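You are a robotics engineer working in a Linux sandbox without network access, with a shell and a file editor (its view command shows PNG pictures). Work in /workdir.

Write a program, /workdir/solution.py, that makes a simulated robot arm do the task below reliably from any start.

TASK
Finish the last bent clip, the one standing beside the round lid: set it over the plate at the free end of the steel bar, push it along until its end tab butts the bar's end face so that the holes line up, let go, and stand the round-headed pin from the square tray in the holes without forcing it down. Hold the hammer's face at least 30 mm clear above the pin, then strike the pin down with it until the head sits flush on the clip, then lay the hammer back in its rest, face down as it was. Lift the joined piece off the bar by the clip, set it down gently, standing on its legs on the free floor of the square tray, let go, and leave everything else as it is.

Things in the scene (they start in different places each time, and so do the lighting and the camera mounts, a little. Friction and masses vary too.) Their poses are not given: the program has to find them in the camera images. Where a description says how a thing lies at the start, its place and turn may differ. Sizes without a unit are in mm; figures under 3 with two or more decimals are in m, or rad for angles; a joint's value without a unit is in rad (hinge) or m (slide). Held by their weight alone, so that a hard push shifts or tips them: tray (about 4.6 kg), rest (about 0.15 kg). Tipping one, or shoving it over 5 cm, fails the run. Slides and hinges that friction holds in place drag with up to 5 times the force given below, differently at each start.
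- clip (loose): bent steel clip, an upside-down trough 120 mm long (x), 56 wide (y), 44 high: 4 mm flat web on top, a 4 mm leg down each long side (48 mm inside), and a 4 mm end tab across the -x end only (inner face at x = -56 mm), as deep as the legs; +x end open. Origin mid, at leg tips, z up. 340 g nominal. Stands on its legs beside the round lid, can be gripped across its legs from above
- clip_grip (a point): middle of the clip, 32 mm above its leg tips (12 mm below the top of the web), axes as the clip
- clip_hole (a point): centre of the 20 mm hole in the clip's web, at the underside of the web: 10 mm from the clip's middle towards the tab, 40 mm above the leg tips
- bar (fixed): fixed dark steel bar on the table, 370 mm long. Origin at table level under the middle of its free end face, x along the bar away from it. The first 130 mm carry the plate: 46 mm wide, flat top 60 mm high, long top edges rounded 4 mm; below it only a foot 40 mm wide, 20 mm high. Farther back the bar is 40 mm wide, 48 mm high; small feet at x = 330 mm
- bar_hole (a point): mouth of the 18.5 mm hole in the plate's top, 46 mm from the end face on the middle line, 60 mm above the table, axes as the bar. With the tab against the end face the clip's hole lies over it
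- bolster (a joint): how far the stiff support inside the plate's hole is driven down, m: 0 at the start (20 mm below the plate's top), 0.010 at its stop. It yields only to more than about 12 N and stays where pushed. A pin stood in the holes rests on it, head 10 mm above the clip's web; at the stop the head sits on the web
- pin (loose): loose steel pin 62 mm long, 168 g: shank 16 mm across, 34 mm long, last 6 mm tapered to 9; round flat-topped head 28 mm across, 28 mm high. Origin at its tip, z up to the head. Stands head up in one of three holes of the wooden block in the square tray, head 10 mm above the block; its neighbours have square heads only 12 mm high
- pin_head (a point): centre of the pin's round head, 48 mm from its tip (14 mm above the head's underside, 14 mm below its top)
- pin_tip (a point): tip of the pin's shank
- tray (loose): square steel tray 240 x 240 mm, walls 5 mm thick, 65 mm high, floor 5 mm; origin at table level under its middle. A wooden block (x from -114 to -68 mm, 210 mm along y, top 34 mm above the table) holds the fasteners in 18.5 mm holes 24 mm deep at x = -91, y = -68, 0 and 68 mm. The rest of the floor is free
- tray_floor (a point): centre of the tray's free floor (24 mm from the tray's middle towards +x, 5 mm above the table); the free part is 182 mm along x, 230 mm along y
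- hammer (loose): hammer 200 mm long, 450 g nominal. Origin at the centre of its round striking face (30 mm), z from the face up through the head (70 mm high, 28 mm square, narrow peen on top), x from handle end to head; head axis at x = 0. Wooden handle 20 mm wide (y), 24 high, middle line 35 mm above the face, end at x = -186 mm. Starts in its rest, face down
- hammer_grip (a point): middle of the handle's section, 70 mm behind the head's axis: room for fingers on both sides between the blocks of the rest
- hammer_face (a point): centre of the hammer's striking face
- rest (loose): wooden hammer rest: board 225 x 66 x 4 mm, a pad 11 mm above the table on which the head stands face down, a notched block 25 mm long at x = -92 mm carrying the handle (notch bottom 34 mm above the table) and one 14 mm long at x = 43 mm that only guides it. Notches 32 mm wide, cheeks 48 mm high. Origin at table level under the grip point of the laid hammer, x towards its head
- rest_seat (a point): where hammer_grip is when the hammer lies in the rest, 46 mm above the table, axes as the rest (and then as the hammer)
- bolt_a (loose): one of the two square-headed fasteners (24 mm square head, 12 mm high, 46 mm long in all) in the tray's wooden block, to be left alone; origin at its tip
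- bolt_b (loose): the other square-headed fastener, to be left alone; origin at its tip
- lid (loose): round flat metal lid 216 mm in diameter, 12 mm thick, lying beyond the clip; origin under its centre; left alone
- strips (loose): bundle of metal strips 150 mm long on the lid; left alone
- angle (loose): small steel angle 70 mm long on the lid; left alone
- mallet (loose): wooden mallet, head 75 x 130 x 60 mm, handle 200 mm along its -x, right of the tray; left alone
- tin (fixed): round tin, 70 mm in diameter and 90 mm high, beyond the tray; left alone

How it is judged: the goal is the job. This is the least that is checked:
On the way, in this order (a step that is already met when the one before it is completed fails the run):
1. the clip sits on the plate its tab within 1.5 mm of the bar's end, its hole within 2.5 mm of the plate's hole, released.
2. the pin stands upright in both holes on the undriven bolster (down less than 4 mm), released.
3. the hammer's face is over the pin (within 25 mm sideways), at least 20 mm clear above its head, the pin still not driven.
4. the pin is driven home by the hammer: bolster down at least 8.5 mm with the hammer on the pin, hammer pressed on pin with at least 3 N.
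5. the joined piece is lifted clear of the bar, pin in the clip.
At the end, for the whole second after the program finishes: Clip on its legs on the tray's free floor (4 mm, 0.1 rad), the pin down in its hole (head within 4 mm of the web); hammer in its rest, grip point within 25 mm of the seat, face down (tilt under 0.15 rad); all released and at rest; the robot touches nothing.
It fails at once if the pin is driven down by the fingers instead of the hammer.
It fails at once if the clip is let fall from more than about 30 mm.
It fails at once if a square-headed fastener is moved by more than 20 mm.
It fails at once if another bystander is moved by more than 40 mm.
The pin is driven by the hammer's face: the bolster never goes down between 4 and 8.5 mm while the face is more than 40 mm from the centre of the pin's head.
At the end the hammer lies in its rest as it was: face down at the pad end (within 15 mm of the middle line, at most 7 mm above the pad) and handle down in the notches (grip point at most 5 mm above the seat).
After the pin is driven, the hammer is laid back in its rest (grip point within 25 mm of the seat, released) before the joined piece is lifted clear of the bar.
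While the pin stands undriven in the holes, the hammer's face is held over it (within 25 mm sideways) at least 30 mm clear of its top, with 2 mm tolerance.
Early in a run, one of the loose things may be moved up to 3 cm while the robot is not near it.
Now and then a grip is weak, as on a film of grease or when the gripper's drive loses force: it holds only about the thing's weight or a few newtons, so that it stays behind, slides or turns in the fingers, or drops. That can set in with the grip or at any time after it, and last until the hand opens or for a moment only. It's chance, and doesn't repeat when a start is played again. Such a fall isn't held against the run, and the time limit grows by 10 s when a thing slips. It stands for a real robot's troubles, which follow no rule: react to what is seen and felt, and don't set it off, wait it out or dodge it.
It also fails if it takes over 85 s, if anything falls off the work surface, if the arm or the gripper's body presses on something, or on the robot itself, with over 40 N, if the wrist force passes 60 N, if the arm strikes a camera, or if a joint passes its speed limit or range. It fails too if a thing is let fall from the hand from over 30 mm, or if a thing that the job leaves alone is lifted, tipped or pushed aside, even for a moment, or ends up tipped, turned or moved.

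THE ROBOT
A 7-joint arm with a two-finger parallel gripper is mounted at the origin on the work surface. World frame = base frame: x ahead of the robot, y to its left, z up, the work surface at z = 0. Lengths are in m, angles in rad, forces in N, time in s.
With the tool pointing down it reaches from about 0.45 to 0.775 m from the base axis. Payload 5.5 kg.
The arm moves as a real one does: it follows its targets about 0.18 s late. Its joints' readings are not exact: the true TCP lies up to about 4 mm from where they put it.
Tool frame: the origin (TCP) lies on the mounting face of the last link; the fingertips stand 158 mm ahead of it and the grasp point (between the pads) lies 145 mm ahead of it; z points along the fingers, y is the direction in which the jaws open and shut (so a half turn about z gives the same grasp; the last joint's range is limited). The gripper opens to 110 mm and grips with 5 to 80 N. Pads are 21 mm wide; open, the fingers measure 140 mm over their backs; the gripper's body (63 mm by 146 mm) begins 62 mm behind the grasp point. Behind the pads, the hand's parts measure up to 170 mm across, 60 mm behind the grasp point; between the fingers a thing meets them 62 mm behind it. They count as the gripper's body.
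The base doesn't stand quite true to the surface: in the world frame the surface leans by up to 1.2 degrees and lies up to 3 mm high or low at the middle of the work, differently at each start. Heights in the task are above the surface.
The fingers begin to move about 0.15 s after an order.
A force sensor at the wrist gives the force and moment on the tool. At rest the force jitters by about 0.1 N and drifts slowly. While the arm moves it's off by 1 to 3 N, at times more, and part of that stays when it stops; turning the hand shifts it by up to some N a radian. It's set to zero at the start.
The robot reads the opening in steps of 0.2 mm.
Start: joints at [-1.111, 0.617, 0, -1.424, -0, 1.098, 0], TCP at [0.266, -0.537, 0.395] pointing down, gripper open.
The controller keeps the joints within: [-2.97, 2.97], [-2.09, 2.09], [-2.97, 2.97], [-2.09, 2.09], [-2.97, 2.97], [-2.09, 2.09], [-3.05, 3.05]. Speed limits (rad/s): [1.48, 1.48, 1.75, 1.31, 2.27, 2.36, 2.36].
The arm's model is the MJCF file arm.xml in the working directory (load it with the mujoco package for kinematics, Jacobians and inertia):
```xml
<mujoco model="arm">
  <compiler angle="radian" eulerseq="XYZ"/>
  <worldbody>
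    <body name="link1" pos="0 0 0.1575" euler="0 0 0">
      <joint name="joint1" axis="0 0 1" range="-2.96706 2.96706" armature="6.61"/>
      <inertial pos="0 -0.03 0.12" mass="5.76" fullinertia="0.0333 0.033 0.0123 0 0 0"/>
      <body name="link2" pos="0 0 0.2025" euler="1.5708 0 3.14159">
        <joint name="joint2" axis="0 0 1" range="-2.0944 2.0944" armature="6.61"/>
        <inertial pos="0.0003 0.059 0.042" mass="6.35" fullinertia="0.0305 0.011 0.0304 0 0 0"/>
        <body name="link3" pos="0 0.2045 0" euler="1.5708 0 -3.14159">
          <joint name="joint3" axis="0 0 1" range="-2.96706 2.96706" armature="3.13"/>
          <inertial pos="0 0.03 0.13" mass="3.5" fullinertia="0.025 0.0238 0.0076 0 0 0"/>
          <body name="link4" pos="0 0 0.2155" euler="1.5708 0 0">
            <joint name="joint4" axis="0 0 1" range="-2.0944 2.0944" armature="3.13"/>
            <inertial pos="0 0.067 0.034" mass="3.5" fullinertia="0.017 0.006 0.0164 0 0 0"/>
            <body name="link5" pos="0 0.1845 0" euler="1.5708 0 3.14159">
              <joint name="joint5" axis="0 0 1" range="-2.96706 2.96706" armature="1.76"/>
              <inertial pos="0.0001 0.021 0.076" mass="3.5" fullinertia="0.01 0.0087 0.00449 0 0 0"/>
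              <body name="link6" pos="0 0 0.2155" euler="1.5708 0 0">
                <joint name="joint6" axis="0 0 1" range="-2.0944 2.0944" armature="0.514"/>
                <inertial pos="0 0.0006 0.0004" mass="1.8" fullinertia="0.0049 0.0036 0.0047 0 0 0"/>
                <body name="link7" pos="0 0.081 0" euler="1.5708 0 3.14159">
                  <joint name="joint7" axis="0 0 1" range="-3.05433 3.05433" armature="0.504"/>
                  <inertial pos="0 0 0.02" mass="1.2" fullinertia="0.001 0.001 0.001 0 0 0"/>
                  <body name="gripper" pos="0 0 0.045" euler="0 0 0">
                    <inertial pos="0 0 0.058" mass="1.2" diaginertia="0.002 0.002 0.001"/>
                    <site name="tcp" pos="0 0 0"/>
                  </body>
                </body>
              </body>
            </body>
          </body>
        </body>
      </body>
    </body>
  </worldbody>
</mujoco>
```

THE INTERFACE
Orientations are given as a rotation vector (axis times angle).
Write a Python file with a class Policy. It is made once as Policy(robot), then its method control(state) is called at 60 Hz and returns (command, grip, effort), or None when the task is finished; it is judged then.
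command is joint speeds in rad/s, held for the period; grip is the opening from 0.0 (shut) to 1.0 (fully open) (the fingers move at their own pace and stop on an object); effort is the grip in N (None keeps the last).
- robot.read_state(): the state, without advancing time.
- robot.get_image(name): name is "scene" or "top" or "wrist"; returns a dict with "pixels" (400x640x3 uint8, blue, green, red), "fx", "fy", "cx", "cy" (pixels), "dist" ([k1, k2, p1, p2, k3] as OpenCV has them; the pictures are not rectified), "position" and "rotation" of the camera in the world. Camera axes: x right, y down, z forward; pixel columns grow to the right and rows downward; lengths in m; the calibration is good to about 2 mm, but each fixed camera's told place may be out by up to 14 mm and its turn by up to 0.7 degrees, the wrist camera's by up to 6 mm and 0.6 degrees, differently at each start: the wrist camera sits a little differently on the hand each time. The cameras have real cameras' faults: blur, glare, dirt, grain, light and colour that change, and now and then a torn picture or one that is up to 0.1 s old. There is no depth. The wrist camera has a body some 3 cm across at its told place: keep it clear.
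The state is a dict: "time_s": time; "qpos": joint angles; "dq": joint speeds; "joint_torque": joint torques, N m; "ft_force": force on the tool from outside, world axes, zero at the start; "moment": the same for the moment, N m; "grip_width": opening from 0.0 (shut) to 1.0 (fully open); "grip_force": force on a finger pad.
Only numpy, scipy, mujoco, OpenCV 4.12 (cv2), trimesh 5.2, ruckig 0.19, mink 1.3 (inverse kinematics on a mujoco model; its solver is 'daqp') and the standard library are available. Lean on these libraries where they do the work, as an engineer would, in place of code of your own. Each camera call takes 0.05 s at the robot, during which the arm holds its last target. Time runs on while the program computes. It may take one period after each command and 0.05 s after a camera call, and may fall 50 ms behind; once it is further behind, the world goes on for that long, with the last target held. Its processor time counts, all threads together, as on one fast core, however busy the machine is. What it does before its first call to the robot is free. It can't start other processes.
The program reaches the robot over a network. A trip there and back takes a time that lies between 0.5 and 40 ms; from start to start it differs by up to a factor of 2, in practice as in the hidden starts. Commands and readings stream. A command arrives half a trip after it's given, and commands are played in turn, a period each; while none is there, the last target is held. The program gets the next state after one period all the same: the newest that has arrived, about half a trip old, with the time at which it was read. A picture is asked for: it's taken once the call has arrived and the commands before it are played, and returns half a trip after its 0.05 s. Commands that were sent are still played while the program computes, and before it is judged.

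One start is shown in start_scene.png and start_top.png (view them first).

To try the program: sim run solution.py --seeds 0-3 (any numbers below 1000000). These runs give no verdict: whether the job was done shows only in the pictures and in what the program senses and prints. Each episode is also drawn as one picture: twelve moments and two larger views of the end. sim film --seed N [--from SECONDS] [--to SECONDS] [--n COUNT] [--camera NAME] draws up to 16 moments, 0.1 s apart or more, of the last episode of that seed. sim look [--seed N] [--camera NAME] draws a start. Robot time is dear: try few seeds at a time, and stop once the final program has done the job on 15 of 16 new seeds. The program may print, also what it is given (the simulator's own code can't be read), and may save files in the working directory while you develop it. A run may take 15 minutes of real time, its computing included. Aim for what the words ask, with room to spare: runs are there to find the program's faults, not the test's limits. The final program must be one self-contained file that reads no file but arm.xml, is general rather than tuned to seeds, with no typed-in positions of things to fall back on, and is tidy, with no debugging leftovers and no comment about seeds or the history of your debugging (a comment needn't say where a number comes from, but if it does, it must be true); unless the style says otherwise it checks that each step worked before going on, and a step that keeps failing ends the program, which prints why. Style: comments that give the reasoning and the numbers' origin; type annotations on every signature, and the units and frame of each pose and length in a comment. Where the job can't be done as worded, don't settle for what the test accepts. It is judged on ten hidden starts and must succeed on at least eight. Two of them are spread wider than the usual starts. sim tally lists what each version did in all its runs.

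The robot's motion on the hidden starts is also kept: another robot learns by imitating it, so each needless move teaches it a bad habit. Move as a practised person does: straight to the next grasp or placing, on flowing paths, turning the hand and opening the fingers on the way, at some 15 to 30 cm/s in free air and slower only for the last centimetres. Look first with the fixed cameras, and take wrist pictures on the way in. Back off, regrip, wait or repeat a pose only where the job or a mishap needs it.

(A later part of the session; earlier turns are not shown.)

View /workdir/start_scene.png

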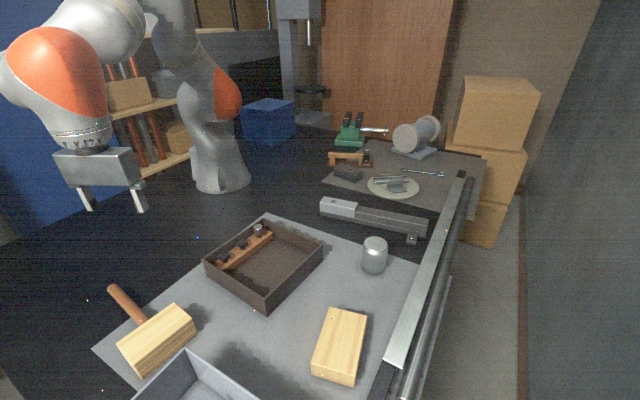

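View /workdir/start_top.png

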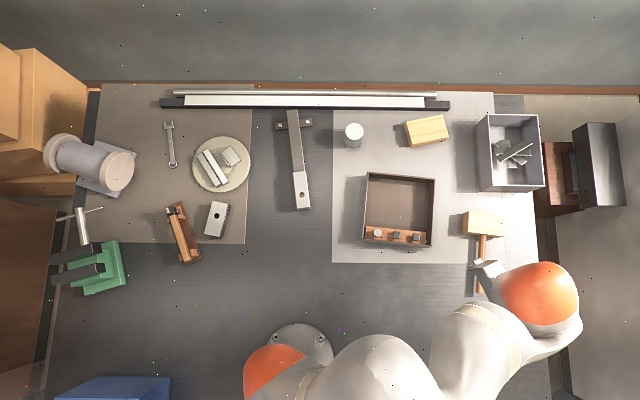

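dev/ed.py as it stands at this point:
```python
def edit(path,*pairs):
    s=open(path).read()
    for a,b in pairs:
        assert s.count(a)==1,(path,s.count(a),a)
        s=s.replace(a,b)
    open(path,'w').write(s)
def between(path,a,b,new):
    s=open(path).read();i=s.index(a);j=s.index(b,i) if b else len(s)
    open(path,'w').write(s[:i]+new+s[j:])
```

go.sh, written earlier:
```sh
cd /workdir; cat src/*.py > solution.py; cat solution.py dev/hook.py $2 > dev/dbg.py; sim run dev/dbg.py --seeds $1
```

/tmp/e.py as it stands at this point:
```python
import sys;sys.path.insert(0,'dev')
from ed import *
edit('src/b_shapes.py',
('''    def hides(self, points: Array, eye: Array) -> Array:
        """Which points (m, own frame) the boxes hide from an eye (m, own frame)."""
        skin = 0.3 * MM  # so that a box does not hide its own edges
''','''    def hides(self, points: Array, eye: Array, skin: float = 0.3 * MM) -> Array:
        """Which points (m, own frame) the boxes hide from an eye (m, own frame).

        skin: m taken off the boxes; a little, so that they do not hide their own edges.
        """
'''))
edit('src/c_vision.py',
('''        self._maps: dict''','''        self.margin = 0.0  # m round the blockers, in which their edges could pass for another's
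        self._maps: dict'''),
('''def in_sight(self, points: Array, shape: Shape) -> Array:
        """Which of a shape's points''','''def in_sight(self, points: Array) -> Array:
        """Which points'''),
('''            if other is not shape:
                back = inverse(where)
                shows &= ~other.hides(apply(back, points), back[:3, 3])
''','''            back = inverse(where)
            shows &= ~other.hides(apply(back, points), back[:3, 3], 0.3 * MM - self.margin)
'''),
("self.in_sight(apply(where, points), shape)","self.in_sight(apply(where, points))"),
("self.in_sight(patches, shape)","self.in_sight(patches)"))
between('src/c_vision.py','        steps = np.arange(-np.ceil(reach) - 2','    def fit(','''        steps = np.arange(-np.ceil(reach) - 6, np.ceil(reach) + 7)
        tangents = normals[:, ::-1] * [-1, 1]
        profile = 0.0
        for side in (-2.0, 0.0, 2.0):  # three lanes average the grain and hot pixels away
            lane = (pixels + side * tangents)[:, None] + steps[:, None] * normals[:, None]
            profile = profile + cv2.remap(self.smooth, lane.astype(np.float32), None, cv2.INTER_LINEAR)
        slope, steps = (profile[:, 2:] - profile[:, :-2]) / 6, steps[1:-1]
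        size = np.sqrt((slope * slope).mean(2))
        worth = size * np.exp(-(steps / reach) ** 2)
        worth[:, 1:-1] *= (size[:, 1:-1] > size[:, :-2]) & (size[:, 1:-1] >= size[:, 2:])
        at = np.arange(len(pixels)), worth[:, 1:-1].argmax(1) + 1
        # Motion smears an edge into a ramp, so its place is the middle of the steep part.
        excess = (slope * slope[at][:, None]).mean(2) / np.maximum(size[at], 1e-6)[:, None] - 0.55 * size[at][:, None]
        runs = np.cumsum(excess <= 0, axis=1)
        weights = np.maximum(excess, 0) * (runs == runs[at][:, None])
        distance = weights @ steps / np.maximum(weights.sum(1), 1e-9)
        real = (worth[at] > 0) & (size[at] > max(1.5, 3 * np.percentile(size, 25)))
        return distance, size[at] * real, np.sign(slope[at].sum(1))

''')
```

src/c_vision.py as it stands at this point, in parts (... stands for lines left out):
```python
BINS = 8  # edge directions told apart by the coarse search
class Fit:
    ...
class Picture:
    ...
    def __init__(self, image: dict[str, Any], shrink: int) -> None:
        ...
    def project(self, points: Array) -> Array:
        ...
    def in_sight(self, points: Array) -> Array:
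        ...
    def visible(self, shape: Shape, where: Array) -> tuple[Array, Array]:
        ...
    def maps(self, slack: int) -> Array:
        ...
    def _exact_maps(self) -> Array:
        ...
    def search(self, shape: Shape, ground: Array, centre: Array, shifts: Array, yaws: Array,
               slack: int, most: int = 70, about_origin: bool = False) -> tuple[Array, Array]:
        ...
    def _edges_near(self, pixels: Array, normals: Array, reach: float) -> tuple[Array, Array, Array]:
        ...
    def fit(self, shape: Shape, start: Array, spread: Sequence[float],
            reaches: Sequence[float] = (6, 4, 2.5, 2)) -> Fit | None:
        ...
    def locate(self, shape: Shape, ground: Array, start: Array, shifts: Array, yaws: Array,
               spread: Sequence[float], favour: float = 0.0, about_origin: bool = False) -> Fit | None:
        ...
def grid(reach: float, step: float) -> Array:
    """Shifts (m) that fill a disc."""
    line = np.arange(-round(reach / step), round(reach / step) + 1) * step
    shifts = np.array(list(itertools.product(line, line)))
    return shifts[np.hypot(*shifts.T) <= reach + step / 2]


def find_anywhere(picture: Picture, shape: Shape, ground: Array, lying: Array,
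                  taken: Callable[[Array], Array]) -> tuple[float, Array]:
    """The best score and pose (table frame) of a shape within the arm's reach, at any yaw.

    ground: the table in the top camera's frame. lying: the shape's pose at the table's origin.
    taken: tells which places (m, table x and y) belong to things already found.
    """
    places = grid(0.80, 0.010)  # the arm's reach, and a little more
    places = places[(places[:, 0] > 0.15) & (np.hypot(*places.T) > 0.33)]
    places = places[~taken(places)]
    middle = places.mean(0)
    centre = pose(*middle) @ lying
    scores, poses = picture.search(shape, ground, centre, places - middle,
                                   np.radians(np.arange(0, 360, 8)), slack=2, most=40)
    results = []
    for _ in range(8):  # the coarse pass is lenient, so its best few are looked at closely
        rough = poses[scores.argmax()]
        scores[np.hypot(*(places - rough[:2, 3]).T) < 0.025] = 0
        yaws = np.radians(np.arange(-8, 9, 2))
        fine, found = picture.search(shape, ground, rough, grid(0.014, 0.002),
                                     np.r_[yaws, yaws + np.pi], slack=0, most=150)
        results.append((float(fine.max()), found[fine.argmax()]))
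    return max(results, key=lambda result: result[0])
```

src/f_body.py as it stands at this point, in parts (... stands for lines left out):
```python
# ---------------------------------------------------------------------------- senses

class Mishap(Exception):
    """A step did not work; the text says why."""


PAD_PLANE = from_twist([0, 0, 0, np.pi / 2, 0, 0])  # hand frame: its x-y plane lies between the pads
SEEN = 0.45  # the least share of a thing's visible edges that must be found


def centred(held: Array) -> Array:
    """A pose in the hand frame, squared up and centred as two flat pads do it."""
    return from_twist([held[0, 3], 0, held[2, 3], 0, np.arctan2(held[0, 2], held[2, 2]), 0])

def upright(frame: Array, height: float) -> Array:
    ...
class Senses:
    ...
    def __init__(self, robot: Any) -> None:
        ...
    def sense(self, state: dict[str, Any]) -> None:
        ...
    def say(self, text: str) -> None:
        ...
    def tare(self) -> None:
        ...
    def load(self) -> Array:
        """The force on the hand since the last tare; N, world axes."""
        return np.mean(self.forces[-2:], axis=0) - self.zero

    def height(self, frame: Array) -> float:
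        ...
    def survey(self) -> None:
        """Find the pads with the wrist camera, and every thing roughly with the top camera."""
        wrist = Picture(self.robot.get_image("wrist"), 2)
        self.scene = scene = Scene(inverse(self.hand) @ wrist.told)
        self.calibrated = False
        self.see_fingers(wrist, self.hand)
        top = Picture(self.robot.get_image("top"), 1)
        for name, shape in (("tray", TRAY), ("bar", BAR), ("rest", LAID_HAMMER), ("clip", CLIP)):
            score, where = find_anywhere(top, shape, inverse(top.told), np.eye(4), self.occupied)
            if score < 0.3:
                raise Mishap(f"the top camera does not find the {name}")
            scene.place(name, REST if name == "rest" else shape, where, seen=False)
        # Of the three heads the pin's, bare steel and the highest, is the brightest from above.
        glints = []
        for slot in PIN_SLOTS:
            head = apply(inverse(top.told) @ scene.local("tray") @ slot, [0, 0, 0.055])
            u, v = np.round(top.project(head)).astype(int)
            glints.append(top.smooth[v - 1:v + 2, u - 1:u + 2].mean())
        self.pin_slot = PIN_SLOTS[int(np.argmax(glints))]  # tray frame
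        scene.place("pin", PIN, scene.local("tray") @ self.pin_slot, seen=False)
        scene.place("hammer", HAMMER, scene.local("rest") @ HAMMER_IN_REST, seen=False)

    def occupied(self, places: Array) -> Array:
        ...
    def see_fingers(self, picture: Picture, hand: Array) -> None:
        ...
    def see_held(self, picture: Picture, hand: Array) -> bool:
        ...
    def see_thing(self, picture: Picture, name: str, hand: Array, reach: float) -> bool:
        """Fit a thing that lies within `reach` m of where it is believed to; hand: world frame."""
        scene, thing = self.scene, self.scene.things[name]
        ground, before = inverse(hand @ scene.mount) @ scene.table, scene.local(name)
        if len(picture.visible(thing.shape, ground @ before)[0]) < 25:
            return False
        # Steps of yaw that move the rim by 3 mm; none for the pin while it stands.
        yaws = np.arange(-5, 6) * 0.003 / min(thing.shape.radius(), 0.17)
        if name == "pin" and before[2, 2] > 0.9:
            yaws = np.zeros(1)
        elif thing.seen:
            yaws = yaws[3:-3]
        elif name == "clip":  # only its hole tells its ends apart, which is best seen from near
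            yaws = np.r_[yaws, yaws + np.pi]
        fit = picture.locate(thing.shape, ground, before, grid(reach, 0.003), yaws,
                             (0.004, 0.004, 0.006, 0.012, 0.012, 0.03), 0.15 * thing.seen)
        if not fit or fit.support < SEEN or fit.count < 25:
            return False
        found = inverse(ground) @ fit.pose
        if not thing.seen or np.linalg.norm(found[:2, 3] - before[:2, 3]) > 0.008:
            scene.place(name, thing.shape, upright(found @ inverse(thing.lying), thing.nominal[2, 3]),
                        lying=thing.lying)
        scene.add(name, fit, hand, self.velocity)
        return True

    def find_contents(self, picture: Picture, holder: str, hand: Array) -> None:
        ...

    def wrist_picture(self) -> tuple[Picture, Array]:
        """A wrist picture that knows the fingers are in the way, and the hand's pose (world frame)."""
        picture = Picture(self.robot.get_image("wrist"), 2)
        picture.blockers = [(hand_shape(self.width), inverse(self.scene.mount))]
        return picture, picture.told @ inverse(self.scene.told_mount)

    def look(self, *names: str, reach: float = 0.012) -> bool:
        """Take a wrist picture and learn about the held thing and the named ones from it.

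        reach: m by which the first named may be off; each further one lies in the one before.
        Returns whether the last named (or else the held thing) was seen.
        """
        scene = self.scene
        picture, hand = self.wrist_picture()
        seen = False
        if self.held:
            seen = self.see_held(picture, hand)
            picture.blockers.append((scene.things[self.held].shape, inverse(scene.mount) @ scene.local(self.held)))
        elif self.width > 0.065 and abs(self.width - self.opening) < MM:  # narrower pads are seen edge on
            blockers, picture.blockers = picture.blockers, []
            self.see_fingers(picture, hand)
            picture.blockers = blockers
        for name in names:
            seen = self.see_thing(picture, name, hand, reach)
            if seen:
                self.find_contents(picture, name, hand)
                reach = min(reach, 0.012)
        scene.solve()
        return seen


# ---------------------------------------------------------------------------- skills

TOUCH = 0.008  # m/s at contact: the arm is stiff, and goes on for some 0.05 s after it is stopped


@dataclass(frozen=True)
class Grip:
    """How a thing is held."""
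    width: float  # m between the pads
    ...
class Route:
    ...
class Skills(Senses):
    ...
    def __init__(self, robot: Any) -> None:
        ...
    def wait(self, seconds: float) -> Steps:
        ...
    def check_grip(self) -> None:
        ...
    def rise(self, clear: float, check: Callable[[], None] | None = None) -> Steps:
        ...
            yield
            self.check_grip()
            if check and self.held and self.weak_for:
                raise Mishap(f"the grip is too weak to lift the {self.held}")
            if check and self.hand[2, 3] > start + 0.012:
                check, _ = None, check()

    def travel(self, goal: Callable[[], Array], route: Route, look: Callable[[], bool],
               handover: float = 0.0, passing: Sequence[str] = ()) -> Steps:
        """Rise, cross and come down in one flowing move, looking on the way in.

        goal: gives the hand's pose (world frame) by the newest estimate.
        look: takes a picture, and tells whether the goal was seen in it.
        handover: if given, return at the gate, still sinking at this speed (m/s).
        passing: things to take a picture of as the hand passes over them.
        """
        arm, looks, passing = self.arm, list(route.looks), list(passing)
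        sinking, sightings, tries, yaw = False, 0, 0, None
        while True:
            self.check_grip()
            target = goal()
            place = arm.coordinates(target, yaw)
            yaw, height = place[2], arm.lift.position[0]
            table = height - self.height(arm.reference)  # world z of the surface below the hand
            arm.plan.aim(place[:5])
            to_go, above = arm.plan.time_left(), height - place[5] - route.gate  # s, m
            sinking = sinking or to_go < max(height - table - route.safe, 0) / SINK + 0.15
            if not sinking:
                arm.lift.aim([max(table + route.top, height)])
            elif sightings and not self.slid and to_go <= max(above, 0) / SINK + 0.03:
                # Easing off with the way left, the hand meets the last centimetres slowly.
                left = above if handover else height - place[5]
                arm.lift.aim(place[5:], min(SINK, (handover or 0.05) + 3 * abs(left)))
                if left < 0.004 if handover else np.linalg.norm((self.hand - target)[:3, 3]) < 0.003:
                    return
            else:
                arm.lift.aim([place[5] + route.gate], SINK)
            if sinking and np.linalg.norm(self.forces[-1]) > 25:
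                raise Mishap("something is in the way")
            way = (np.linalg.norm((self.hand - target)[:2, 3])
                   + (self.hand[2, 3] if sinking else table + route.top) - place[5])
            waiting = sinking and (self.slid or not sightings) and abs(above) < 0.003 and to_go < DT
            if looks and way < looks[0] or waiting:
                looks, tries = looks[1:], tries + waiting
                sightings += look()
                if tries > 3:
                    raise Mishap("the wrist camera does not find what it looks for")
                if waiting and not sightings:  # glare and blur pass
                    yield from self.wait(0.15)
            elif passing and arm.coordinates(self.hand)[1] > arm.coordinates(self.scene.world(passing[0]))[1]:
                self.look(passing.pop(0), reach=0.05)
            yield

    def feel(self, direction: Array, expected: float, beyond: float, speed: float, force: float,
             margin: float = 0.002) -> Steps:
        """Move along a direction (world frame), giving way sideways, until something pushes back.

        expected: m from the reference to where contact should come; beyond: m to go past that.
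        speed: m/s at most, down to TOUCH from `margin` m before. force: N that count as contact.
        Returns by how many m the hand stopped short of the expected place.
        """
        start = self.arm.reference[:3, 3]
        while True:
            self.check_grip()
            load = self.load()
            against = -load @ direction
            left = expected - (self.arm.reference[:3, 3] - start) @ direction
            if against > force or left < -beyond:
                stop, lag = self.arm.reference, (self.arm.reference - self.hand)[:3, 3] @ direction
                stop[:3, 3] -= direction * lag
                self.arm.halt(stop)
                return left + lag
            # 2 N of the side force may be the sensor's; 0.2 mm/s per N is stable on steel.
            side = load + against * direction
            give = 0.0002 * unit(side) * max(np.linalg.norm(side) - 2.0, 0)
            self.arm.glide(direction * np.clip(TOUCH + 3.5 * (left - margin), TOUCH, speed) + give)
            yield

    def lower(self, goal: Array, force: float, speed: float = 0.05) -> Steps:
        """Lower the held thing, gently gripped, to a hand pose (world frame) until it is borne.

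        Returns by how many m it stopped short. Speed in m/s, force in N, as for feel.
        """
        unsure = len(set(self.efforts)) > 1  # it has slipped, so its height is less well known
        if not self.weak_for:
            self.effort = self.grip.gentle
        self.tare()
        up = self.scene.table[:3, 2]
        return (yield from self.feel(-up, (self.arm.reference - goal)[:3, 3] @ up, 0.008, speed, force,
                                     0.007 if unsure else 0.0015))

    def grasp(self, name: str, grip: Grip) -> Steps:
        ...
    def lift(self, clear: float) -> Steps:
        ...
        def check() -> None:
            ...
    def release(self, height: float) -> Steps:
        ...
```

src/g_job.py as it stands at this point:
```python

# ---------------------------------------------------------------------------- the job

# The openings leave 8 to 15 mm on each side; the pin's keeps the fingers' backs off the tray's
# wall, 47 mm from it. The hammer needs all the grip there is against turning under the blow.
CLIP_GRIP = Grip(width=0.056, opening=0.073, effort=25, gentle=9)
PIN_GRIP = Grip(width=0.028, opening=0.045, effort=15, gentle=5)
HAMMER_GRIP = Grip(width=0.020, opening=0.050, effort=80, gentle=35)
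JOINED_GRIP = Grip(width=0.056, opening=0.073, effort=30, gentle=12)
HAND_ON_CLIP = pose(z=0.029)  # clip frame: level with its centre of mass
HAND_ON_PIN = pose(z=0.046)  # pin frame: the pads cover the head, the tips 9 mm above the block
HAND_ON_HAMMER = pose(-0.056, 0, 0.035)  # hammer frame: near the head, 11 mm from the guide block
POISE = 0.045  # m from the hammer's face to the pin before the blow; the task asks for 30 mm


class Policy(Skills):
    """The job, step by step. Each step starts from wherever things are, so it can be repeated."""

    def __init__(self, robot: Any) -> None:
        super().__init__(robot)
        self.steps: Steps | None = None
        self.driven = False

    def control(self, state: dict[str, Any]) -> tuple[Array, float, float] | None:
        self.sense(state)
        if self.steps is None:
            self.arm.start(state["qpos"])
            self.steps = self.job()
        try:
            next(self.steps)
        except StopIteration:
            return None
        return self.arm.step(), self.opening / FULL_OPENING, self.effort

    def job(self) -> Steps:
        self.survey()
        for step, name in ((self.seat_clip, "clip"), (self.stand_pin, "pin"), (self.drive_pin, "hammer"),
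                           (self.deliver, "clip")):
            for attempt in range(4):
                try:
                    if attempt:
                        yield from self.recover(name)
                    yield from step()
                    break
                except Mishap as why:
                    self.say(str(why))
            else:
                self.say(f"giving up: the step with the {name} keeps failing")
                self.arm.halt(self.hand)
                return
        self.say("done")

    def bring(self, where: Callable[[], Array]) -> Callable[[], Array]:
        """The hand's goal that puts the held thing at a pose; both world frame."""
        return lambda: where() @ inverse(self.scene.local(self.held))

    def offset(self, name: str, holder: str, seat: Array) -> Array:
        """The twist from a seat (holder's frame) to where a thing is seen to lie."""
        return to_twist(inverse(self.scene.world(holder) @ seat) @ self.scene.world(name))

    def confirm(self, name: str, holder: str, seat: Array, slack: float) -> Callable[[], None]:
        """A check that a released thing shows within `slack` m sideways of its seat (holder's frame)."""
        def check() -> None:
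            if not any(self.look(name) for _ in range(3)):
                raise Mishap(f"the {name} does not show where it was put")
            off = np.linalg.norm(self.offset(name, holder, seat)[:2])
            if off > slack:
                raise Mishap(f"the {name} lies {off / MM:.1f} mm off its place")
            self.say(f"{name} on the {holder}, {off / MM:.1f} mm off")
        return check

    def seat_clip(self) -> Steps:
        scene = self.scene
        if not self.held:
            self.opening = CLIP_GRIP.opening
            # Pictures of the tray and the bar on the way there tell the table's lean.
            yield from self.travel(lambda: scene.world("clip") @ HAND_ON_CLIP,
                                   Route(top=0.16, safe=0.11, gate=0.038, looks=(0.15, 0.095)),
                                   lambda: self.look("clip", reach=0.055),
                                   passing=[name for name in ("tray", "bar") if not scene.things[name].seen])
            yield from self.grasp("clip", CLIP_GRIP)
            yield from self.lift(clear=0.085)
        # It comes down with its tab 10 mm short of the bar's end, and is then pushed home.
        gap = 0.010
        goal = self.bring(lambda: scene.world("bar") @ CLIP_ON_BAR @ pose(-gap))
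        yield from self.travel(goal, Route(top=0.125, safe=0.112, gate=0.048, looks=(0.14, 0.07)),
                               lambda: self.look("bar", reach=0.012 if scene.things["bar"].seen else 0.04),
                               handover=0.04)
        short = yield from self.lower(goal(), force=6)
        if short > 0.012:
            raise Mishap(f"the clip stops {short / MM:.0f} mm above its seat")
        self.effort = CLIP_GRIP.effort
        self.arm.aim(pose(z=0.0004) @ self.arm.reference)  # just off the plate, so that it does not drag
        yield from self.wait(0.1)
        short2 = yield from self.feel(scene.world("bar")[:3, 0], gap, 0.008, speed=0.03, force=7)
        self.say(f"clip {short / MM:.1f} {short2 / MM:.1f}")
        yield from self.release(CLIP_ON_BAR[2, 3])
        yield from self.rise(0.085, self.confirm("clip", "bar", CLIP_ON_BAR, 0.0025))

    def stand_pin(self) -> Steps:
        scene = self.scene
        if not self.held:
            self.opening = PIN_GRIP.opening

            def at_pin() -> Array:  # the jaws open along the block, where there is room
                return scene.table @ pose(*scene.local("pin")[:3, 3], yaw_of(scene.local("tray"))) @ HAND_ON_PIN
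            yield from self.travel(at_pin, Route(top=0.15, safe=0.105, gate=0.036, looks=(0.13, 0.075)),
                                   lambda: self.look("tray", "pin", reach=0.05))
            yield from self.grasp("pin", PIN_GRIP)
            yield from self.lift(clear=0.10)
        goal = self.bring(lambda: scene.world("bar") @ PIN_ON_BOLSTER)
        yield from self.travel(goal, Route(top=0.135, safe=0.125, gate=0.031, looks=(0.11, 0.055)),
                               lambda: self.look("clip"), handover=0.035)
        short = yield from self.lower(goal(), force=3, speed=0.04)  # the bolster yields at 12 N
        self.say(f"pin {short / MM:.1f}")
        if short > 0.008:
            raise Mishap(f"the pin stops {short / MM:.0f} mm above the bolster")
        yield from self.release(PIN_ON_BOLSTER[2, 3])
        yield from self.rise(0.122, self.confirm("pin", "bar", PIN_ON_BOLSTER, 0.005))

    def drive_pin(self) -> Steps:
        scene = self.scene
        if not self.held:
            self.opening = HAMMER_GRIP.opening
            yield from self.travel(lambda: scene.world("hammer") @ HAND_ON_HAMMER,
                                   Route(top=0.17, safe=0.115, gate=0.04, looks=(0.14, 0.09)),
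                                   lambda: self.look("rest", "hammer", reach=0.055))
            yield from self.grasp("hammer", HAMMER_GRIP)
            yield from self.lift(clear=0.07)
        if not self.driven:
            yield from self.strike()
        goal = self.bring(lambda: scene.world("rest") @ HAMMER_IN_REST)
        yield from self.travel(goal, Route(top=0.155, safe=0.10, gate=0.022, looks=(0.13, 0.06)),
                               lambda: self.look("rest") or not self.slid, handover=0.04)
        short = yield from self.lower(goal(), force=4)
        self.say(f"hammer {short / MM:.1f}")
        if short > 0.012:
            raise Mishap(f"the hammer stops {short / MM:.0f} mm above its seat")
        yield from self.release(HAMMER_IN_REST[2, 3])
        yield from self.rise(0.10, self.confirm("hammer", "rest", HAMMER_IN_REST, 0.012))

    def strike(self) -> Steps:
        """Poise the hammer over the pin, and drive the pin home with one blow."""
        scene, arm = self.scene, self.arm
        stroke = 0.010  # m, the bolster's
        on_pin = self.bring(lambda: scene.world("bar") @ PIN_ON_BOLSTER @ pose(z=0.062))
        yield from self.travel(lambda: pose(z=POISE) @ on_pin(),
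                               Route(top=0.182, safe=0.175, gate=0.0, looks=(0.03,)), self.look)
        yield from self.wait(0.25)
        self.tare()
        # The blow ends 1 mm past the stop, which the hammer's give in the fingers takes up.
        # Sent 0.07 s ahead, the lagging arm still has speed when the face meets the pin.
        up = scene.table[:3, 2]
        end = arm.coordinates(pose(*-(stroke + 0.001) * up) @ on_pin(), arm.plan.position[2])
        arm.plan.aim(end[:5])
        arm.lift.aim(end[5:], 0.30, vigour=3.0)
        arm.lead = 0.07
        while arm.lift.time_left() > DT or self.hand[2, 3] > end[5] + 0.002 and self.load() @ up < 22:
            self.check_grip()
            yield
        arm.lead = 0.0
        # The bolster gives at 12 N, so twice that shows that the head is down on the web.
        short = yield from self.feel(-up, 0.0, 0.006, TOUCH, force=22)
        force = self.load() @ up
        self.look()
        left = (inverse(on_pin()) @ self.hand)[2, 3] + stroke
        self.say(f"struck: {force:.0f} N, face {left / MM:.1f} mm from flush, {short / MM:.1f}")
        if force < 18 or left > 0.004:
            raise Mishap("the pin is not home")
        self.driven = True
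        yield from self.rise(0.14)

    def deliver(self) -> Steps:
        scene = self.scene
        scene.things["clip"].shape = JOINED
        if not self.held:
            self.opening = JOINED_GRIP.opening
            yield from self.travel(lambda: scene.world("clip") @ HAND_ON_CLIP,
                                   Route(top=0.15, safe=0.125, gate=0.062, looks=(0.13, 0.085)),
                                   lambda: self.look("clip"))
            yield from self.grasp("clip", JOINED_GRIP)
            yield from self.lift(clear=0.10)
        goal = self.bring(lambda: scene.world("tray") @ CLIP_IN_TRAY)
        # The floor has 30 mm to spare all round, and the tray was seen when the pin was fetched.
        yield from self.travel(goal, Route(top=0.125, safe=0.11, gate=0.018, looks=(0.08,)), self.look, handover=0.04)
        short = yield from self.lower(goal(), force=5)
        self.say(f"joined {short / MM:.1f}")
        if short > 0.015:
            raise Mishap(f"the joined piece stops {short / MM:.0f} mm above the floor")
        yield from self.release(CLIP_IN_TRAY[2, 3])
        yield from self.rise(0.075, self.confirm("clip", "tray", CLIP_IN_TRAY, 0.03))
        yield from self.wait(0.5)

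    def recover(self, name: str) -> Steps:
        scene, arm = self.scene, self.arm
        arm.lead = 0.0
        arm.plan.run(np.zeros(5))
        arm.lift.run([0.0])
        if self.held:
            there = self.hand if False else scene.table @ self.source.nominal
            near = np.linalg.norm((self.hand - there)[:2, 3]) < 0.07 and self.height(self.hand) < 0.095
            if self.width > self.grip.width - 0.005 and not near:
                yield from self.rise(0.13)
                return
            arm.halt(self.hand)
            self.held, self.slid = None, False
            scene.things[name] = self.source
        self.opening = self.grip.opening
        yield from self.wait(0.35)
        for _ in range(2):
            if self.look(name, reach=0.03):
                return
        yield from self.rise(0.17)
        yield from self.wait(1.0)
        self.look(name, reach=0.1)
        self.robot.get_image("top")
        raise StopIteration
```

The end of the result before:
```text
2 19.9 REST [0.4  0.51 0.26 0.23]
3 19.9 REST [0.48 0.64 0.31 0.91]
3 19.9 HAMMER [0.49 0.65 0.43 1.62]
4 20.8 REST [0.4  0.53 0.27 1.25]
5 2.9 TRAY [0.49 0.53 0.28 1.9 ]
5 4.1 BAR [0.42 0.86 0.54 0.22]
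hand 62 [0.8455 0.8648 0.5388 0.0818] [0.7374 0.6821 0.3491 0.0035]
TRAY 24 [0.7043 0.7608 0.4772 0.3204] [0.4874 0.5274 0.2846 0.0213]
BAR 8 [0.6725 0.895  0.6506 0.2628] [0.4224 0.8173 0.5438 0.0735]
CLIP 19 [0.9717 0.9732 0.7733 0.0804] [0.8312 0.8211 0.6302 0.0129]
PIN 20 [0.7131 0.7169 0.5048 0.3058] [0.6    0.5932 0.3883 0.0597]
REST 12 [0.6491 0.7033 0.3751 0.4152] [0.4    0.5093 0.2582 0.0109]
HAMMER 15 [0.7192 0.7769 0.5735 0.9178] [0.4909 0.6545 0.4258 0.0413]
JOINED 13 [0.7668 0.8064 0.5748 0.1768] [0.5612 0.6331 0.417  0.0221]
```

```bash
cd /workdir; cat > /tmp/e.py <<'E'
import sys;sys.path.insert(0,'dev')
from ed import *
between('src/c_vision.py','def find_anywhere',None,'''def find_among(picture: Picture, shape: Shape, ground: Array, lying: Array, places: Array,
               step: float) -> tuple[float, Array]:
    """The best score and upright pose (table frame) of a shape at any yaw and any of the places.

    ground: the table in the camera frame. lying: the shape's pose in the upright frame.
    places: m, table x and y, on a grid `step` m wide.
    """
    middle = places.mean(0)
    scores, poses = picture.search(shape, ground, pose(*middle) @ lying, places - middle,
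                                   np.radians(np.arange(0, 360, 8)), slack=2, most=40)
    results = []
    for _ in range(6):  # the coarse pass is lenient, so its best few are looked at closely
        best = scores.argmax()
        scores[np.hypot(*(places - places[best]).T) < 2.5 * step] = 0
        yaws = np.radians(np.arange(-8, 9, 2))
        fine, found = picture.search(shape, ground, poses[best], grid(1.4 * step, 0.2 * step),
                                     np.r_[yaws, yaws + np.pi], slack=0, most=150)
        results.append((float(fine.max()), found[fine.argmax()] @ inverse(lying)))
    return max(results, key=lambda result: result[0])

''')
edit('src/f_body.py',
('''            score, where = find_anywhere(top, shape, inverse(top.told), np.eye(4), self.occupied)
''','''            score, where = find_among(top, shape, inverse(top.told), np.eye(4),
                                      places[~self.occupied(places)], 0.010)
'''),
('''        top = Picture(self.robot.get_image("top"), 1)
''','''        top = Picture(self.robot.get_image("top"), 1)
        places = grid(0.80, 0.010)  # ahead of the base: the arm's reach, and a margin round it
        places = places[(places[:, 0] > 0.15) & (np.hypot(*places.T) > 0.33)]
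'''),
("        return np.mean(self.forces[-2:], axis=0) - self.zero","        return self.forces[-1] - self.zero"),
('''        if len(picture.visible(thing.shape, ground @ before)[0]) < 25:
            return False
''','''        # A corner of a thing is enough to refine its pose, but not to find it anew.
        enough = 0.3 * len(thing.shape.outline(inverse(ground @ before)[:3, 3])[0])
        if len(picture.visible(thing.shape, ground @ before)[0]) < (20 if thing.seen else enough):
            return False
'''),
("fit.support < SEEN or fit.count < 25:","fit.support < SEEN or fit.count < 20:"),
('''            scene.place(name, thing.shape, upright(found''','''            if fit.count < enough:
                return False
            scene.place(name, thing.shape, upright(found'''),
("TOUCH = 0.008  # m/s at contact: the arm is stiff, and goes on for some 0.05 s after it is stopped",
"# m/s at contact. Measured: a flat landing builds up to 200 N/mm, and the arm goes on for some\n# 0.03 s after it is stopped.\nTOUCH = 0.005"),
("stop[:3, 3] -= direction * lag\n","stop[:3, 3] -= direction * (lag + back)\n"),
("margin: float = 0.002) -> Steps:","margin: float = 0.0015, back: float = 0.0003) -> Steps:"),
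("N that count as contact.\n","N that count as contact.\n        back: m to draw back on contact, which takes the load off at once.\n"),
("TOUCH + 3.5 * (left - margin)","TOUCH + 4 * (left - margin)"),
("0.007 if unsure else 0.0015","0.006 if unsure else 0.0005"),
)
between('src/f_body.py','    def look(self','# ---------------------------------------------------------------------------- skills','''    def look(self, **reaches: float) -> set[str]:
        """Take a wrist picture, and learn about the held thing and the named ones from it.

        reaches: for each name, the m by which that thing may be off. Returns those that showed.
        """
        scene, seen = self.scene, set()
        picture, hand = self.wrist_picture()
        if self.held:
            if self.see_held(picture, hand):
                seen.add(self.held)
            picture.blockers.append((scene.things[self.held].shape, inverse(scene.mount) @ scene.local(self.held)))
        elif self.width > 0.065 and abs(self.width - self.opening) < MM:  # narrower pads are seen edge on
            blockers, picture.blockers = picture.blockers, []
            self.see_fingers(picture, hand)
            picture.blockers = blockers
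        picture.margin = 1.5 * MM
        for name, reach in reaches.items():
            if self.see_thing(picture, name, hand, reach):
                seen.add(name)
                self.find_contents(picture, name, hand)
        scene.solve()
        return seen

    def search_below(self, name: str, lyings: Sequence[Array]) -> bool:
        """Look all round below the hand for a fallen thing, on the table or the tray's floor.

        lyings: the poses in which it can come to rest, each in an upright frame on the ground.
        """
        scene, shape = self.scene, self.scene.things[name].shape
        picture, hand = self.wrist_picture()
        ground = inverse(hand @ scene.mount) @ scene.table
        places = grid(0.14, 0.005) + (inverse(scene.table) @ hand)[:2, 3]
        best = None
        for lying in lyings:
            where = find_among(picture, shape, ground, lying, places, 0.005)[1]
            where[2, 3] = 0.005 * self.occupied(where[None, :2, 3])[0]
            fit = picture.fit(shape, ground @ where @ lying, (0.004,) * 3 + (0.03,) * 3)
            if fit and fit.support > 0.55 and fit.count > 40 and (not best or fit.merit > best[0].merit):
                best = fit, where, lying
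        if best:
            fit, where, lying = best
            scene.place(name, shape, where, lying=lying)
            scene.add(name, fit, hand, self.velocity)
            scene.solve()
        return best is not None


''')
between('src/f_body.py','    def travel(','    def feel(','''    def travel(self, goal: Callable[[], Array], route: Route, look: Callable[[], bool] | None,
               handover: float = 0.0, passing: Sequence[str] = ()) -> Steps:
        """Rise, cross and come down in one flowing move, looking on the way in.

        goal: gives the hand's pose (world frame) by the newest estimate.
        look: takes a picture, and tells whether the goal was seen in it; None if it is known.
        handover: if given, return at the gate, still sinking at this speed (m/s).
        passing: things to take a picture of as the hand passes over them.
        """
        arm, looks, passing = self.arm, list(route.looks) if look else [], list(passing)
        sighted, tries, yaw = not look, 0, None
        sinking = np.linalg.norm((goal() - self.hand)[:2, 3]) < 0.008  # already over it, after a mishap
        while True:
            self.check_grip()
            target = goal()
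            place = arm.coordinates(target, yaw)
            yaw, height = place[2], arm.lift.position[0]
            table = height - self.height(arm.reference)  # world z of the surface below the hand
            arm.plan.aim(place[:5])
            to_go, above = arm.plan.time_left(), height - place[5] - route.gate  # s, m
            sinking = sinking or to_go < max(height - table - route.safe, 0) / SINK + 0.15
            unsure = not sighted or (self.slid and look is not None)
            if not sinking:
                arm.lift.aim([max(table + route.top, height)])
            elif unsure or (above > -0.003 and to_go > max(above, 0) / SINK + 0.03):
                arm.lift.aim([place[5] + route.gate], SINK)
            else:
                # Easing off with the way left, the hand meets the last centimetres slowly.
                left = above if handover else height - place[5]
                arm.lift.aim(place[5:], min(SINK, (handover or 0.05) + 3 * abs(left)))
                there = abs(left) < MM and to_go < DT and np.linalg.norm((self.hand - target)[:3, 3]) < 0.003
                if left < 0.004 if handover else there:
                    return
            if sinking and np.linalg.norm(self.forces[-1]) > 25:
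                raise Mishap("something is in the way")
            way = (np.linalg.norm((self.hand - target)[:2, 3])
                   + (self.hand[2, 3] if sinking else table + route.top) - place[5])
            waiting = sinking and unsure and abs(above) < 0.003 and to_go < DT
            if looks and way < looks[0] or waiting:
                looks, tries = [at for at in looks if at <= way], tries + waiting
                sighted = look() or sighted
                if tries > 3:
                    raise Mishap("the wrist camera does not find what it looks for")
                if waiting and not sighted:  # glare and blur pass
                    yield from self.wait(0.15)
            elif passing and arm.coordinates(self.hand)[1] > arm.coordinates(self.scene.world(passing[0]))[1]:
                self.look(**{passing.pop(0): WIDE})
            yield

''')
edit('src/f_body.py',("SEEN = 0.45 ","WIDE = 0.055  # m a thing may be off after the top camera: 14 mm, 0.7 degrees, and a shove of 3 cm\nNEAR = 0.012  # m it may be off once the wrist camera has seen it, or the thing that holds it\nSEEN = 0.45 "))
between('src/g_job.py','    def seat_clip',None,'''    def fetch(self, name: str, grip: Grip, at: Callable[[], Array], route: Route, clear: float,
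              passing: Sequence[str] = (), **reaches: float) -> Steps:
        """Go to a thing, grip it with the hand at a pose (world frame), and lift it to `clear` m.

        reaches: what to look for on the way in, as for look.
        """
        if self.held:
            return
        self.opening = grip.opening
        again = self.found == name and np.linalg.norm((at() - self.hand)[:2, 3]) < 0.008
        self.found = None
        yield from self.travel(at, route, None if again else lambda: name in self.look(**reaches), passing=passing)
        yield from self.grasp(name, grip)
        yield from self.lift(clear)

    def seat_clip(self) -> Steps:
        scene = self.scene
        # Pictures of the tray and the bar on the way to the clip also tell the table's lean.
        yield from self.fetch("clip", CLIP_GRIP, lambda: scene.world("clip") @ HAND_ON_CLIP,
                              Route(top=0.16, safe=0.11, gate=0.038, looks=(0.15, 0.095)), clear=0.085,
                              passing=[name for name in ("tray", "bar") if not scene.things[name].seen],
                              clip=WIDE)
        if not scene.things["bar"].seen:  # from right above, the clip would hide the plate
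            yield from self.travel(self.bring(lambda: scene.world("bar") @ pose(0.05, -0.075, 0.11)),
                                   Route(top=0.14, safe=0.135, gate=0.0, looks=(0.01,)),
                                   lambda: "bar" in self.look(bar=0.035))
        # It comes down with its tab 10 mm short of the bar's end, and is then pushed home.
        gap = 0.010
        goal = self.bring(lambda: scene.world("bar") @ CLIP_ON_BAR @ pose(-gap))
        yield from self.travel(goal, Route(top=0.125, safe=0.112, gate=0.048, looks=(0.11, 0.065)),
                               lambda: bool(self.look(bar=0.006)), handover=0.04)
        short = yield from self.lower(goal(), force=6)
        if short > 0.012:
            scene.things["bar"].seen = False
            raise Mishap(f"the clip stops {short / MM:.0f} mm above its seat")
        yield from self.wait(0.1)
        short2 = yield from self.feel(scene.world("bar")[:3, 0], gap, 0.008, speed=0.03, force=6, margin=0.001, back=0.0)
        self.say(f"clip {short / MM:.1f} {short2 / MM:.1f}")
        yield from self.release(CLIP_ON_BAR[2, 3])
        yield from self.rise(0.085, self.confirm("clip", "bar", CLIP_ON_BAR, 0.0025))

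    def stand_pin(self) -> Steps:
        scene = self.scene

        def at_pin() -> Array:  # world frame; the jaws open along the block, where there is room
            return scene.table @ pose(*scene.local("pin")[:3, 3], yaw_of(scene.local("tray"))) @ HAND_ON_PIN

        if not self.held and np.linalg.norm(self.offset("pin", "bar", PIN_ON_BOLSTER)[:3]) < 0.005:
            yield from self.rise(0.122)  # it has slipped into the holes by itself
            return
        yield from self.fetch("pin", PIN_GRIP, at_pin, Route(top=0.15, safe=0.105, gate=0.036, looks=(0.13, 0.075)),
                              clear=0.10, tray=WIDE, pin=0.02)
        goal = self.bring(lambda: scene.world("bar") @ PIN_ON_BOLSTER)
        yield from self.travel(goal, Route(top=0.135, safe=0.125, gate=0.031, looks=(0.11, 0.055)),
                               lambda: bool(self.look(clip=NEAR)), handover=0.035)
        short = yield from self.lower(goal(), force=2.5, speed=0.04)  # the bolster yields at 12 N
        self.say(f"pin {short / MM:.1f}")
        if short > 0.008:
            self.slid = True
            raise Mishap(f"the pin stops {short / MM:.0f} mm above the bolster")
        yield from self.release(PIN_ON_BOLSTER[2, 3])
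        yield from self.rise(0.122, self.confirm("pin", "bar", PIN_ON_BOLSTER, 0.005))

    def drive_pin(self) -> Steps:
        scene = self.scene
        yield from self.fetch("hammer", HAMMER_GRIP, lambda: scene.world("hammer") @ HAND_ON_HAMMER,
                              Route(top=0.17, safe=0.115, gate=0.04, looks=(0.14, 0.09)), clear=0.07,
                              rest=WIDE, hammer=0.02)
        if not self.driven:
            yield from self.strike()
        goal = self.bring(lambda: scene.world("rest") @ HAMMER_IN_REST)
        yield from self.travel(goal, Route(top=0.155, safe=0.10, gate=0.022, looks=(0.13, 0.06)),
                               lambda: bool(self.look(rest=NEAR)), handover=0.04)
        short = yield from self.lower(goal(), force=4)
        self.say(f"hammer {short / MM:.1f}")
        if short > 0.012:
            self.slid = True
            raise Mishap(f"the hammer stops {short / MM:.0f} mm above its seat")
        yield from self.release(HAMMER_IN_REST[2, 3])
        yield from self.rise(0.10, self.confirm("hammer", "rest", HAMMER_IN_REST, 0.012))

    def strike(self) -> Steps:
        """Poise the hammer over the pin, and drive the pin home with one blow."""
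        scene, arm = self.scene, self.arm
        stroke = 0.010  # m, the bolster's
        on_pin = self.bring(lambda: scene.world("bar") @ PIN_ON_BOLSTER @ pose(z=0.062))
        yield from self.travel(lambda: pose(z=POISE) @ on_pin(),
                               Route(top=0.182, safe=0.175, gate=0.0, looks=(0.03,)), lambda: bool(self.look()))
        yield from self.wait(0.25)
        self.tare()
        # The blow ends 1 mm past the stop, which the hammer's give in the fingers takes up.
        # Sent 0.07 s ahead, the lagging arm still has speed when the face meets the pin.
        up = scene.table[:3, 2]
        end = arm.coordinates(pose(*-(stroke + 0.001) * up) @ on_pin(), arm.plan.position[2])
        arm.plan.aim(end[:5])
        arm.lift.aim(end[5:], 0.30, vigour=3.0)
        arm.lead = 0.07
        while arm.lift.time_left() > DT or self.hand[2, 3] > end[5] + 0.002 and self.load() @ up < 22:
            self.check_grip()
            yield
        arm.lead = 0.0
        # The bolster gives at 12 N, so nearly twice that shows that the head is down on the web.
        short = yield from self.feel(-up, 0.0, 0.006, TOUCH, force=22, back=0.0)
        force = self.load() @ up
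        self.look()
        left = (inverse(on_pin()) @ self.hand)[2, 3] + stroke
        self.say(f"struck: {force:.0f} N, face {left / MM:.1f} mm from flush, {short / MM:.1f}")
        if force < 18 or left > 0.004:
            raise Mishap("the pin is not home")
        self.driven = True
        yield from self.rise(0.14)

    def deliver(self) -> Steps:
        scene = self.scene
        scene.things["clip"].shape = JOINED
        yield from self.fetch("clip", JOINED_GRIP, lambda: scene.world("clip") @ HAND_ON_CLIP,
                              Route(top=0.15, safe=0.125, gate=0.062, looks=(0.13, 0.085)), clear=0.10, clip=NEAR)
        goal = self.bring(lambda: scene.world("tray") @ CLIP_IN_TRAY)
        # The floor has 30 mm to spare all round, and the tray was seen when the pin was fetched.
        yield from self.travel(goal, Route(top=0.125, safe=0.11, gate=0.018, looks=(0.08,)),
                               lambda: bool(self.look()), handover=0.04)
        short = yield from self.lower(goal(), force=5)
        self.say(f"joined {short / MM:.1f}")
        if short > 0.015:
            self.slid = True
            raise Mishap(f"the joined piece stops {short / MM:.0f} mm above the floor")
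        yield from self.release(CLIP_IN_TRAY[2, 3])
        yield from self.rise(0.075, self.confirm("clip", "tray", CLIP_IN_TRAY, 0.03))
        yield from self.wait(0.5)

    def recover(self, name: str) -> Steps:
        """After a mishap: keep a thing that is still held well; else let go and find it again."""
        scene, arm = self.scene, self.arm
        arm.lead = 0.0
        arm.glide(np.zeros(3))
        if self.held:
            where = inverse(scene.table) @ scene.world(name, self.hand)
            unlifted = np.linalg.norm((where - self.source.nominal @ self.source.lying)[:3, 3]) < 0.025
            if self.width > self.grip.width - 0.005 and not unlifted:
                self.effort = self.grip.effort
                yield from self.rise(0.11)
                return
            if unlifted:
                arm.halt(self.hand)
                scene.things[name] = self.source
            else:  # if it was on its way into its seat, it has probably dropped into it
                holder, seat = SEATS[self.step]
                scene.place(name, self.source.shape, upright(scene.local(holder) @ seat, seat[2, 3]))
            self.held, self.slid = None, False
        self.opening = GRIPS[self.step].opening
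        yield from self.wait(0.35)
        if np.linalg.norm((self.hand - scene.world(name))[:2, 3]) < 0.08:
            if any(self.look(**{name: 0.02}) for _ in range(2)):
                self.found = name
                return
        yield from self.rise(0.17)
        self.opening = FULL_OPENING
        yield from self.wait(0.8)
        self.robot.get_image("top")
        found = self.search_below(name, LYINGS[name])
        self.say(f"search: {found} {scene.local(name)}")
        if not found or scene.local(name)[2, 2] < 0.9:
            raise StopIteration
''')
edit('src/g_job.py',
('''        for step, name in ((self.seat_clip, "clip"), (self.stand_pin, "pin"), (self.drive_pin, "hammer"),
                           (self.deliver, "clip")):''','''        for self.step, (step, name) in enumerate(((self.seat_clip, "clip"), (self.stand_pin, "pin"), (self.drive_pin, "hammer"),
                           (self.deliver, "clip"))):'''),
("        self.driven = False\n","        self.driven = False\n        self.found: str | None = None\n"),
("any(self.look(name) for","any(self.look(**{name: NEAR}) for"),
("POISE = ",'''GRIPS = [CLIP_GRIP, PIN_GRIP, HAMMER_GRIP, JOINED_GRIP]
SEATS = [("bar", CLIP_ON_BAR), ("bar", PIN_ON_BOLSTER), ("rest", HAMMER_IN_REST), ("tray", CLIP_IN_TRAY)]
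LYINGS = {"clip": [np.eye(4)], "pin": [from_twist([-0.048, 0, 0.014, 0, np.pi / 2, 0])],
          "hammer": [from_twist([0.07, 0, 0.002, 0, -0.13, 0]), from_twist([0.07, 0.035, 0.014, np.pi / 2, 0, 0]), from_twist([0.07, -0.035, 0.014, -np.pi / 2, 0, 0])]}
POISE = '''),
("gentle=35","gentle=20"))
E
python /tmp/e.py; bash dev/go.sh 9-16 | grep -v drawn
```

```text
seed 9: ran (40.01 s, 0.84 s of it while the program computed)
  peaks (forces smoothed over 0.04 s; joint_speed as a share of its limit): {'wrist_N': 28.45, 'joint_speed': 0.51}
  printed:
     11.2 s  clip 2.3 -1.0
     11.8 s  clip on the bar, 0.5 mm off
     19.2 s  pin -2.7
     19.8 s  pin on the bar, 0.2 mm off
     26.4 s  struck: 24 N, face -1.3 mm from flush, -0.3
     30.3 s  hammer -1.1
     30.9 s  hammer on the rest, 0.3 mm off
     37.5 s  joined 0.5
     38.1 s  clip on the tray, 0.2 mm off
     38.7 s  done
    mount [-1.1 -2.   0.9 -6.6 -1.3  1.5] table [-2.4 -5.9 10.6]
    LOG 12
seed 10: ran (38.23 s, 0.93 s of it while the program computed)
  peaks (forces smoothed over 0.04 s; joint_speed as a share of its limit): {'wrist_N': 25.94, 'joint_speed': 0.77}
  printed:
     11.6 s  clip 0.4 -1.2
     12.2 s  clip on the bar, 0.3 mm off
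     18.9 s  pin -1.1
     19.5 s  pin on the bar, 1.5 mm off
     25.6 s  struck: 23 N, face -0.2 mm from flush, 0.8
     29.0 s  hammer 0.1
     29.6 s  hammer on the rest, 0.5 mm off
     35.7 s  joined 0.4
     36.3 s  clip on the tray, 0.3 mm off
     36.9 s  done
    mount [ 4.3 -3.4 -4.5 -2.   4.8  4.2] table [-0.3  8.2 14.8]
    LOG 10
seed 11: ran (27.9 s, 0.82 s of it while the program computed)
  peaks (forces smoothed over 0.04 s; joint_speed as a share of its limit): {'wrist_N': 12.2, 'joint_speed': 0.44}
  printed:
     12.3 s  clip -0.7 0.1
     12.9 s  clip on the bar, 0.5 mm off
     20.0 s  pin -2.9
     20.6 s  pin on the bar, 0.7 mm off
    Traceback (most recent call last):
      File "/workdir/dev/dbg.py", line 1453, in control
        try: o=super().control(st)
               ~~~~~~~~~~~~~~~^^^^
      File "/workdir/dev/dbg.py", line 1230, in control
        next(self.steps)
        ~~~~^^^^^^^^^^^^
      File "/workdir/dev/dbg.py", line 1243, in job
        yield from step()
      File "/workdir/dev/dbg.py", line 1341, in drive_pin
        yield from self.strike()
      File "/workdir/dev/dbg.py", line 1358, in strike
        yield from self.travel(lambda: pose(z=POISE) @ on_pin(),
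      File "/workdir/dev/dbg.py", line 1090, in travel
        to_go, above = arm.plan.time_left(), height - place[5] - route.gate  # s, m
                       ~~~~~~~~~~~~~~~~~~^^
      File "/workdir/dev/dbg.py", line 675, in time_left
        self.generator.calculate(self.input, trajectory)
        ~~~~~~~~~~~~~~~~~~~~~~~~^^^^^^^^^^^^^^^^^^^^^^^^
    ruckig.RuckigError: 
    [ruckig] error in step 2 in dof: 1 for t sync: 0.001564 input: 
    inp.synchronization = Synchronization.Phase
    inp.current_position = [0.4220497165032277, 0.1012242296504786, -0.1287381393318777, -0.002911933082388849, -0.01285098926749097]
    inp.current_velocity = [-6.846414940172522e-06, 6.846414940173525e-06, -3.423207470084266e-05, -2.567405602563015e-05, -2.567405602562947e-05]
    inp.current_acceleration = [0.008756702994271198, -0.008756702994271268, 0.0437835149713568, 0.03283763622851738, 0.03283763622851732]
    inp.target_position = [0.4220497129346549, 0.1012242332190513, -0.1287381571747414, -0.002911946464536663, -0.01285100264963878]
    inp.target_velocity = [0, 0, 0, 0, 0]
    inp.target_acceleration = [0, 0, 0, 0, 0]
    inp.max_velocity = [0.27, 0.27, 1.7, 0.8, 0.8]
    inp.max_acceleration = [0.8, 0.8, 4, 3, 3]
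    inp.max_jerk = [5.600000000000001, 5.600000000000001, 28, 21, 21]
    inp.max_position = [inf, inf, inf, inf, inf]
    inp.min_position = [-inf, -inf, -inf, -inf, -inf]
    
    
    mount [ 0.8 -4.5 -4.4  1.1 -9.7 -0.3] table [ -2.9  -2.1 -12.1]
    LOG 9
seed 12: ran (39.8 s, 0.76 s of it while the program computed)
  peaks (forces smoothed over 0.04 s; joint_speed as a share of its limit): {'wrist_N': 25.73, 'joint_speed': 0.59}
  printed:
     12.6 s  clip -0.8 -0.6
     13.2 s  clip on the bar, 0.9 mm off
     19.4 s  pin -2.2
     20.0 s  pin on the bar, 1.1 mm off
     26.4 s  struck: 23 N, face -1.0 mm from flush, 0.0
     30.4 s  hammer -2.2
     31.0 s  hammer on the rest, 0.4 mm off
     37.3 s  joined 1.4
     37.9 s  clip on the tray, 0.5 mm off
     38.5 s  done
    mount [ 0.6 -0.   3.4 -1.7  6.2 -0.1] table [  0.7  -6.3 -17.2]
    LOG 11
seed 13: ran (39.83 s, 0.79 s of it while the program computed)
  peaks (forces smoothed over 0.04 s; joint_speed as a share of its limit): {'wrist_N': 26.65, 'joint_speed': 0.44}
  printed:
     10.9 s  clip 0.1 -1.3
     11.5 s  clip on the bar, 0.8 mm off
     18.8 s  pin -1.7
     19.4 s  pin on the bar, 0.4 mm off
     25.9 s  struck: 23 N, face -0.3 mm from flush, 0.8
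     29.9 s  hammer -2.1
     30.5 s  hammer on the rest, 0.3 mm off
     37.3 s  joined 0.4
     37.9 s  clip on the tray, 0.3 mm off
     38.5 s  done
    mount [-1.2 -2.3  1.7 -5.7 -5.6 -0.8] table [0.  7.2 8.1]
    LOG 13
seed 14: ran (45.2 s, 0.53 s of it while the program computed)
  peaks (forces smoothed over 0.04 s; joint_speed as a share of its limit): {'wrist_N': 26.03, 'joint_speed': 0.4}
  printed:
     11.2 s  clip -0.5 -0.3
     11.8 s  clip on the bar, 0.7 mm off
     19.8 s  pin -2.2
     20.4 s  pin on the bar, 0.8 mm off
     27.9 s  struck: 22 N, face -0.5 mm from flush, 0.6
     32.2 s  hammer -0.6
     32.8 s  hammer on the rest, 0.2 mm off
     39.3 s  joined 18.0
     39.3 s  the joined piece stops 18 mm above the floor
     39.8 s  the clip has moved in the fingers: 19 mm, -0.02 rad
     42.7 s  joined 0.6
     43.3 s  clip on the tray, 0.2 mm off
     43.9 s  done
    mount [-0.6 -3.5 -0.6 -0.6  2.2  2.4] table [-0.3 -5.6 -9.4]
    LOG 16
seed 15: ran (41.8 s, 0.75 s of it while the program computed)
  peaks (forces smoothed over 0.04 s; joint_speed as a share of its limit): {'wrist_N': 28.26, 'joint_speed': 0.62}
  printed:
     11.6 s  clip -0.9 -1.0
     12.1 s  clip on the bar, 0.8 mm off
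     18.4 s  pin 1.9
     19.0 s  pin on the bar, 0.6 mm off
     26.8 s  struck: 23 N, face -3.1 mm from flush, -2.2
     31.2 s  hammer -2.2
     31.8 s  hammer on the rest, 0.1 mm off
     39.3 s  joined -2.7
     39.9 s  clip on the tray, 0.4 mm off
     40.5 s  done
    mount [ 5.9 -0.1  2.8  4.6  3.9  0.9] table [-1.2 12.   0.9]
    LOG 14
seed 16: ran (44.94 s, 0.78 s of it while the program computed)
  peaks (forces smoothed over 0.04 s; joint_speed as a share of its limit): {'wrist_N': 26.26, 'joint_speed': 0.55}
  printed:
      8.6 s  the clip stops 38 mm above its seat
     15.0 s  clip 0.8 -2.3
     15.6 s  clip on the bar, 1.2 mm off
     22.5 s  pin 3.0
     23.1 s  pin on the bar, 0.3 mm off
     30.3 s  struck: 23 N, face -0.6 mm from flush, 0.5
     34.8 s  hammer -3.4
     35.4 s  hammer on the rest, 0.3 mm off
     42.4 s  joined 1.1
     43.0 s  clip on the tray, 0.2 mm off
     43.6 s  done
    mount [ 2.4 -5.1  1.6 -3.8 -2.4 -1.3] table [ 1.  -6.5 10.4]
    LOG 15
8 run
```

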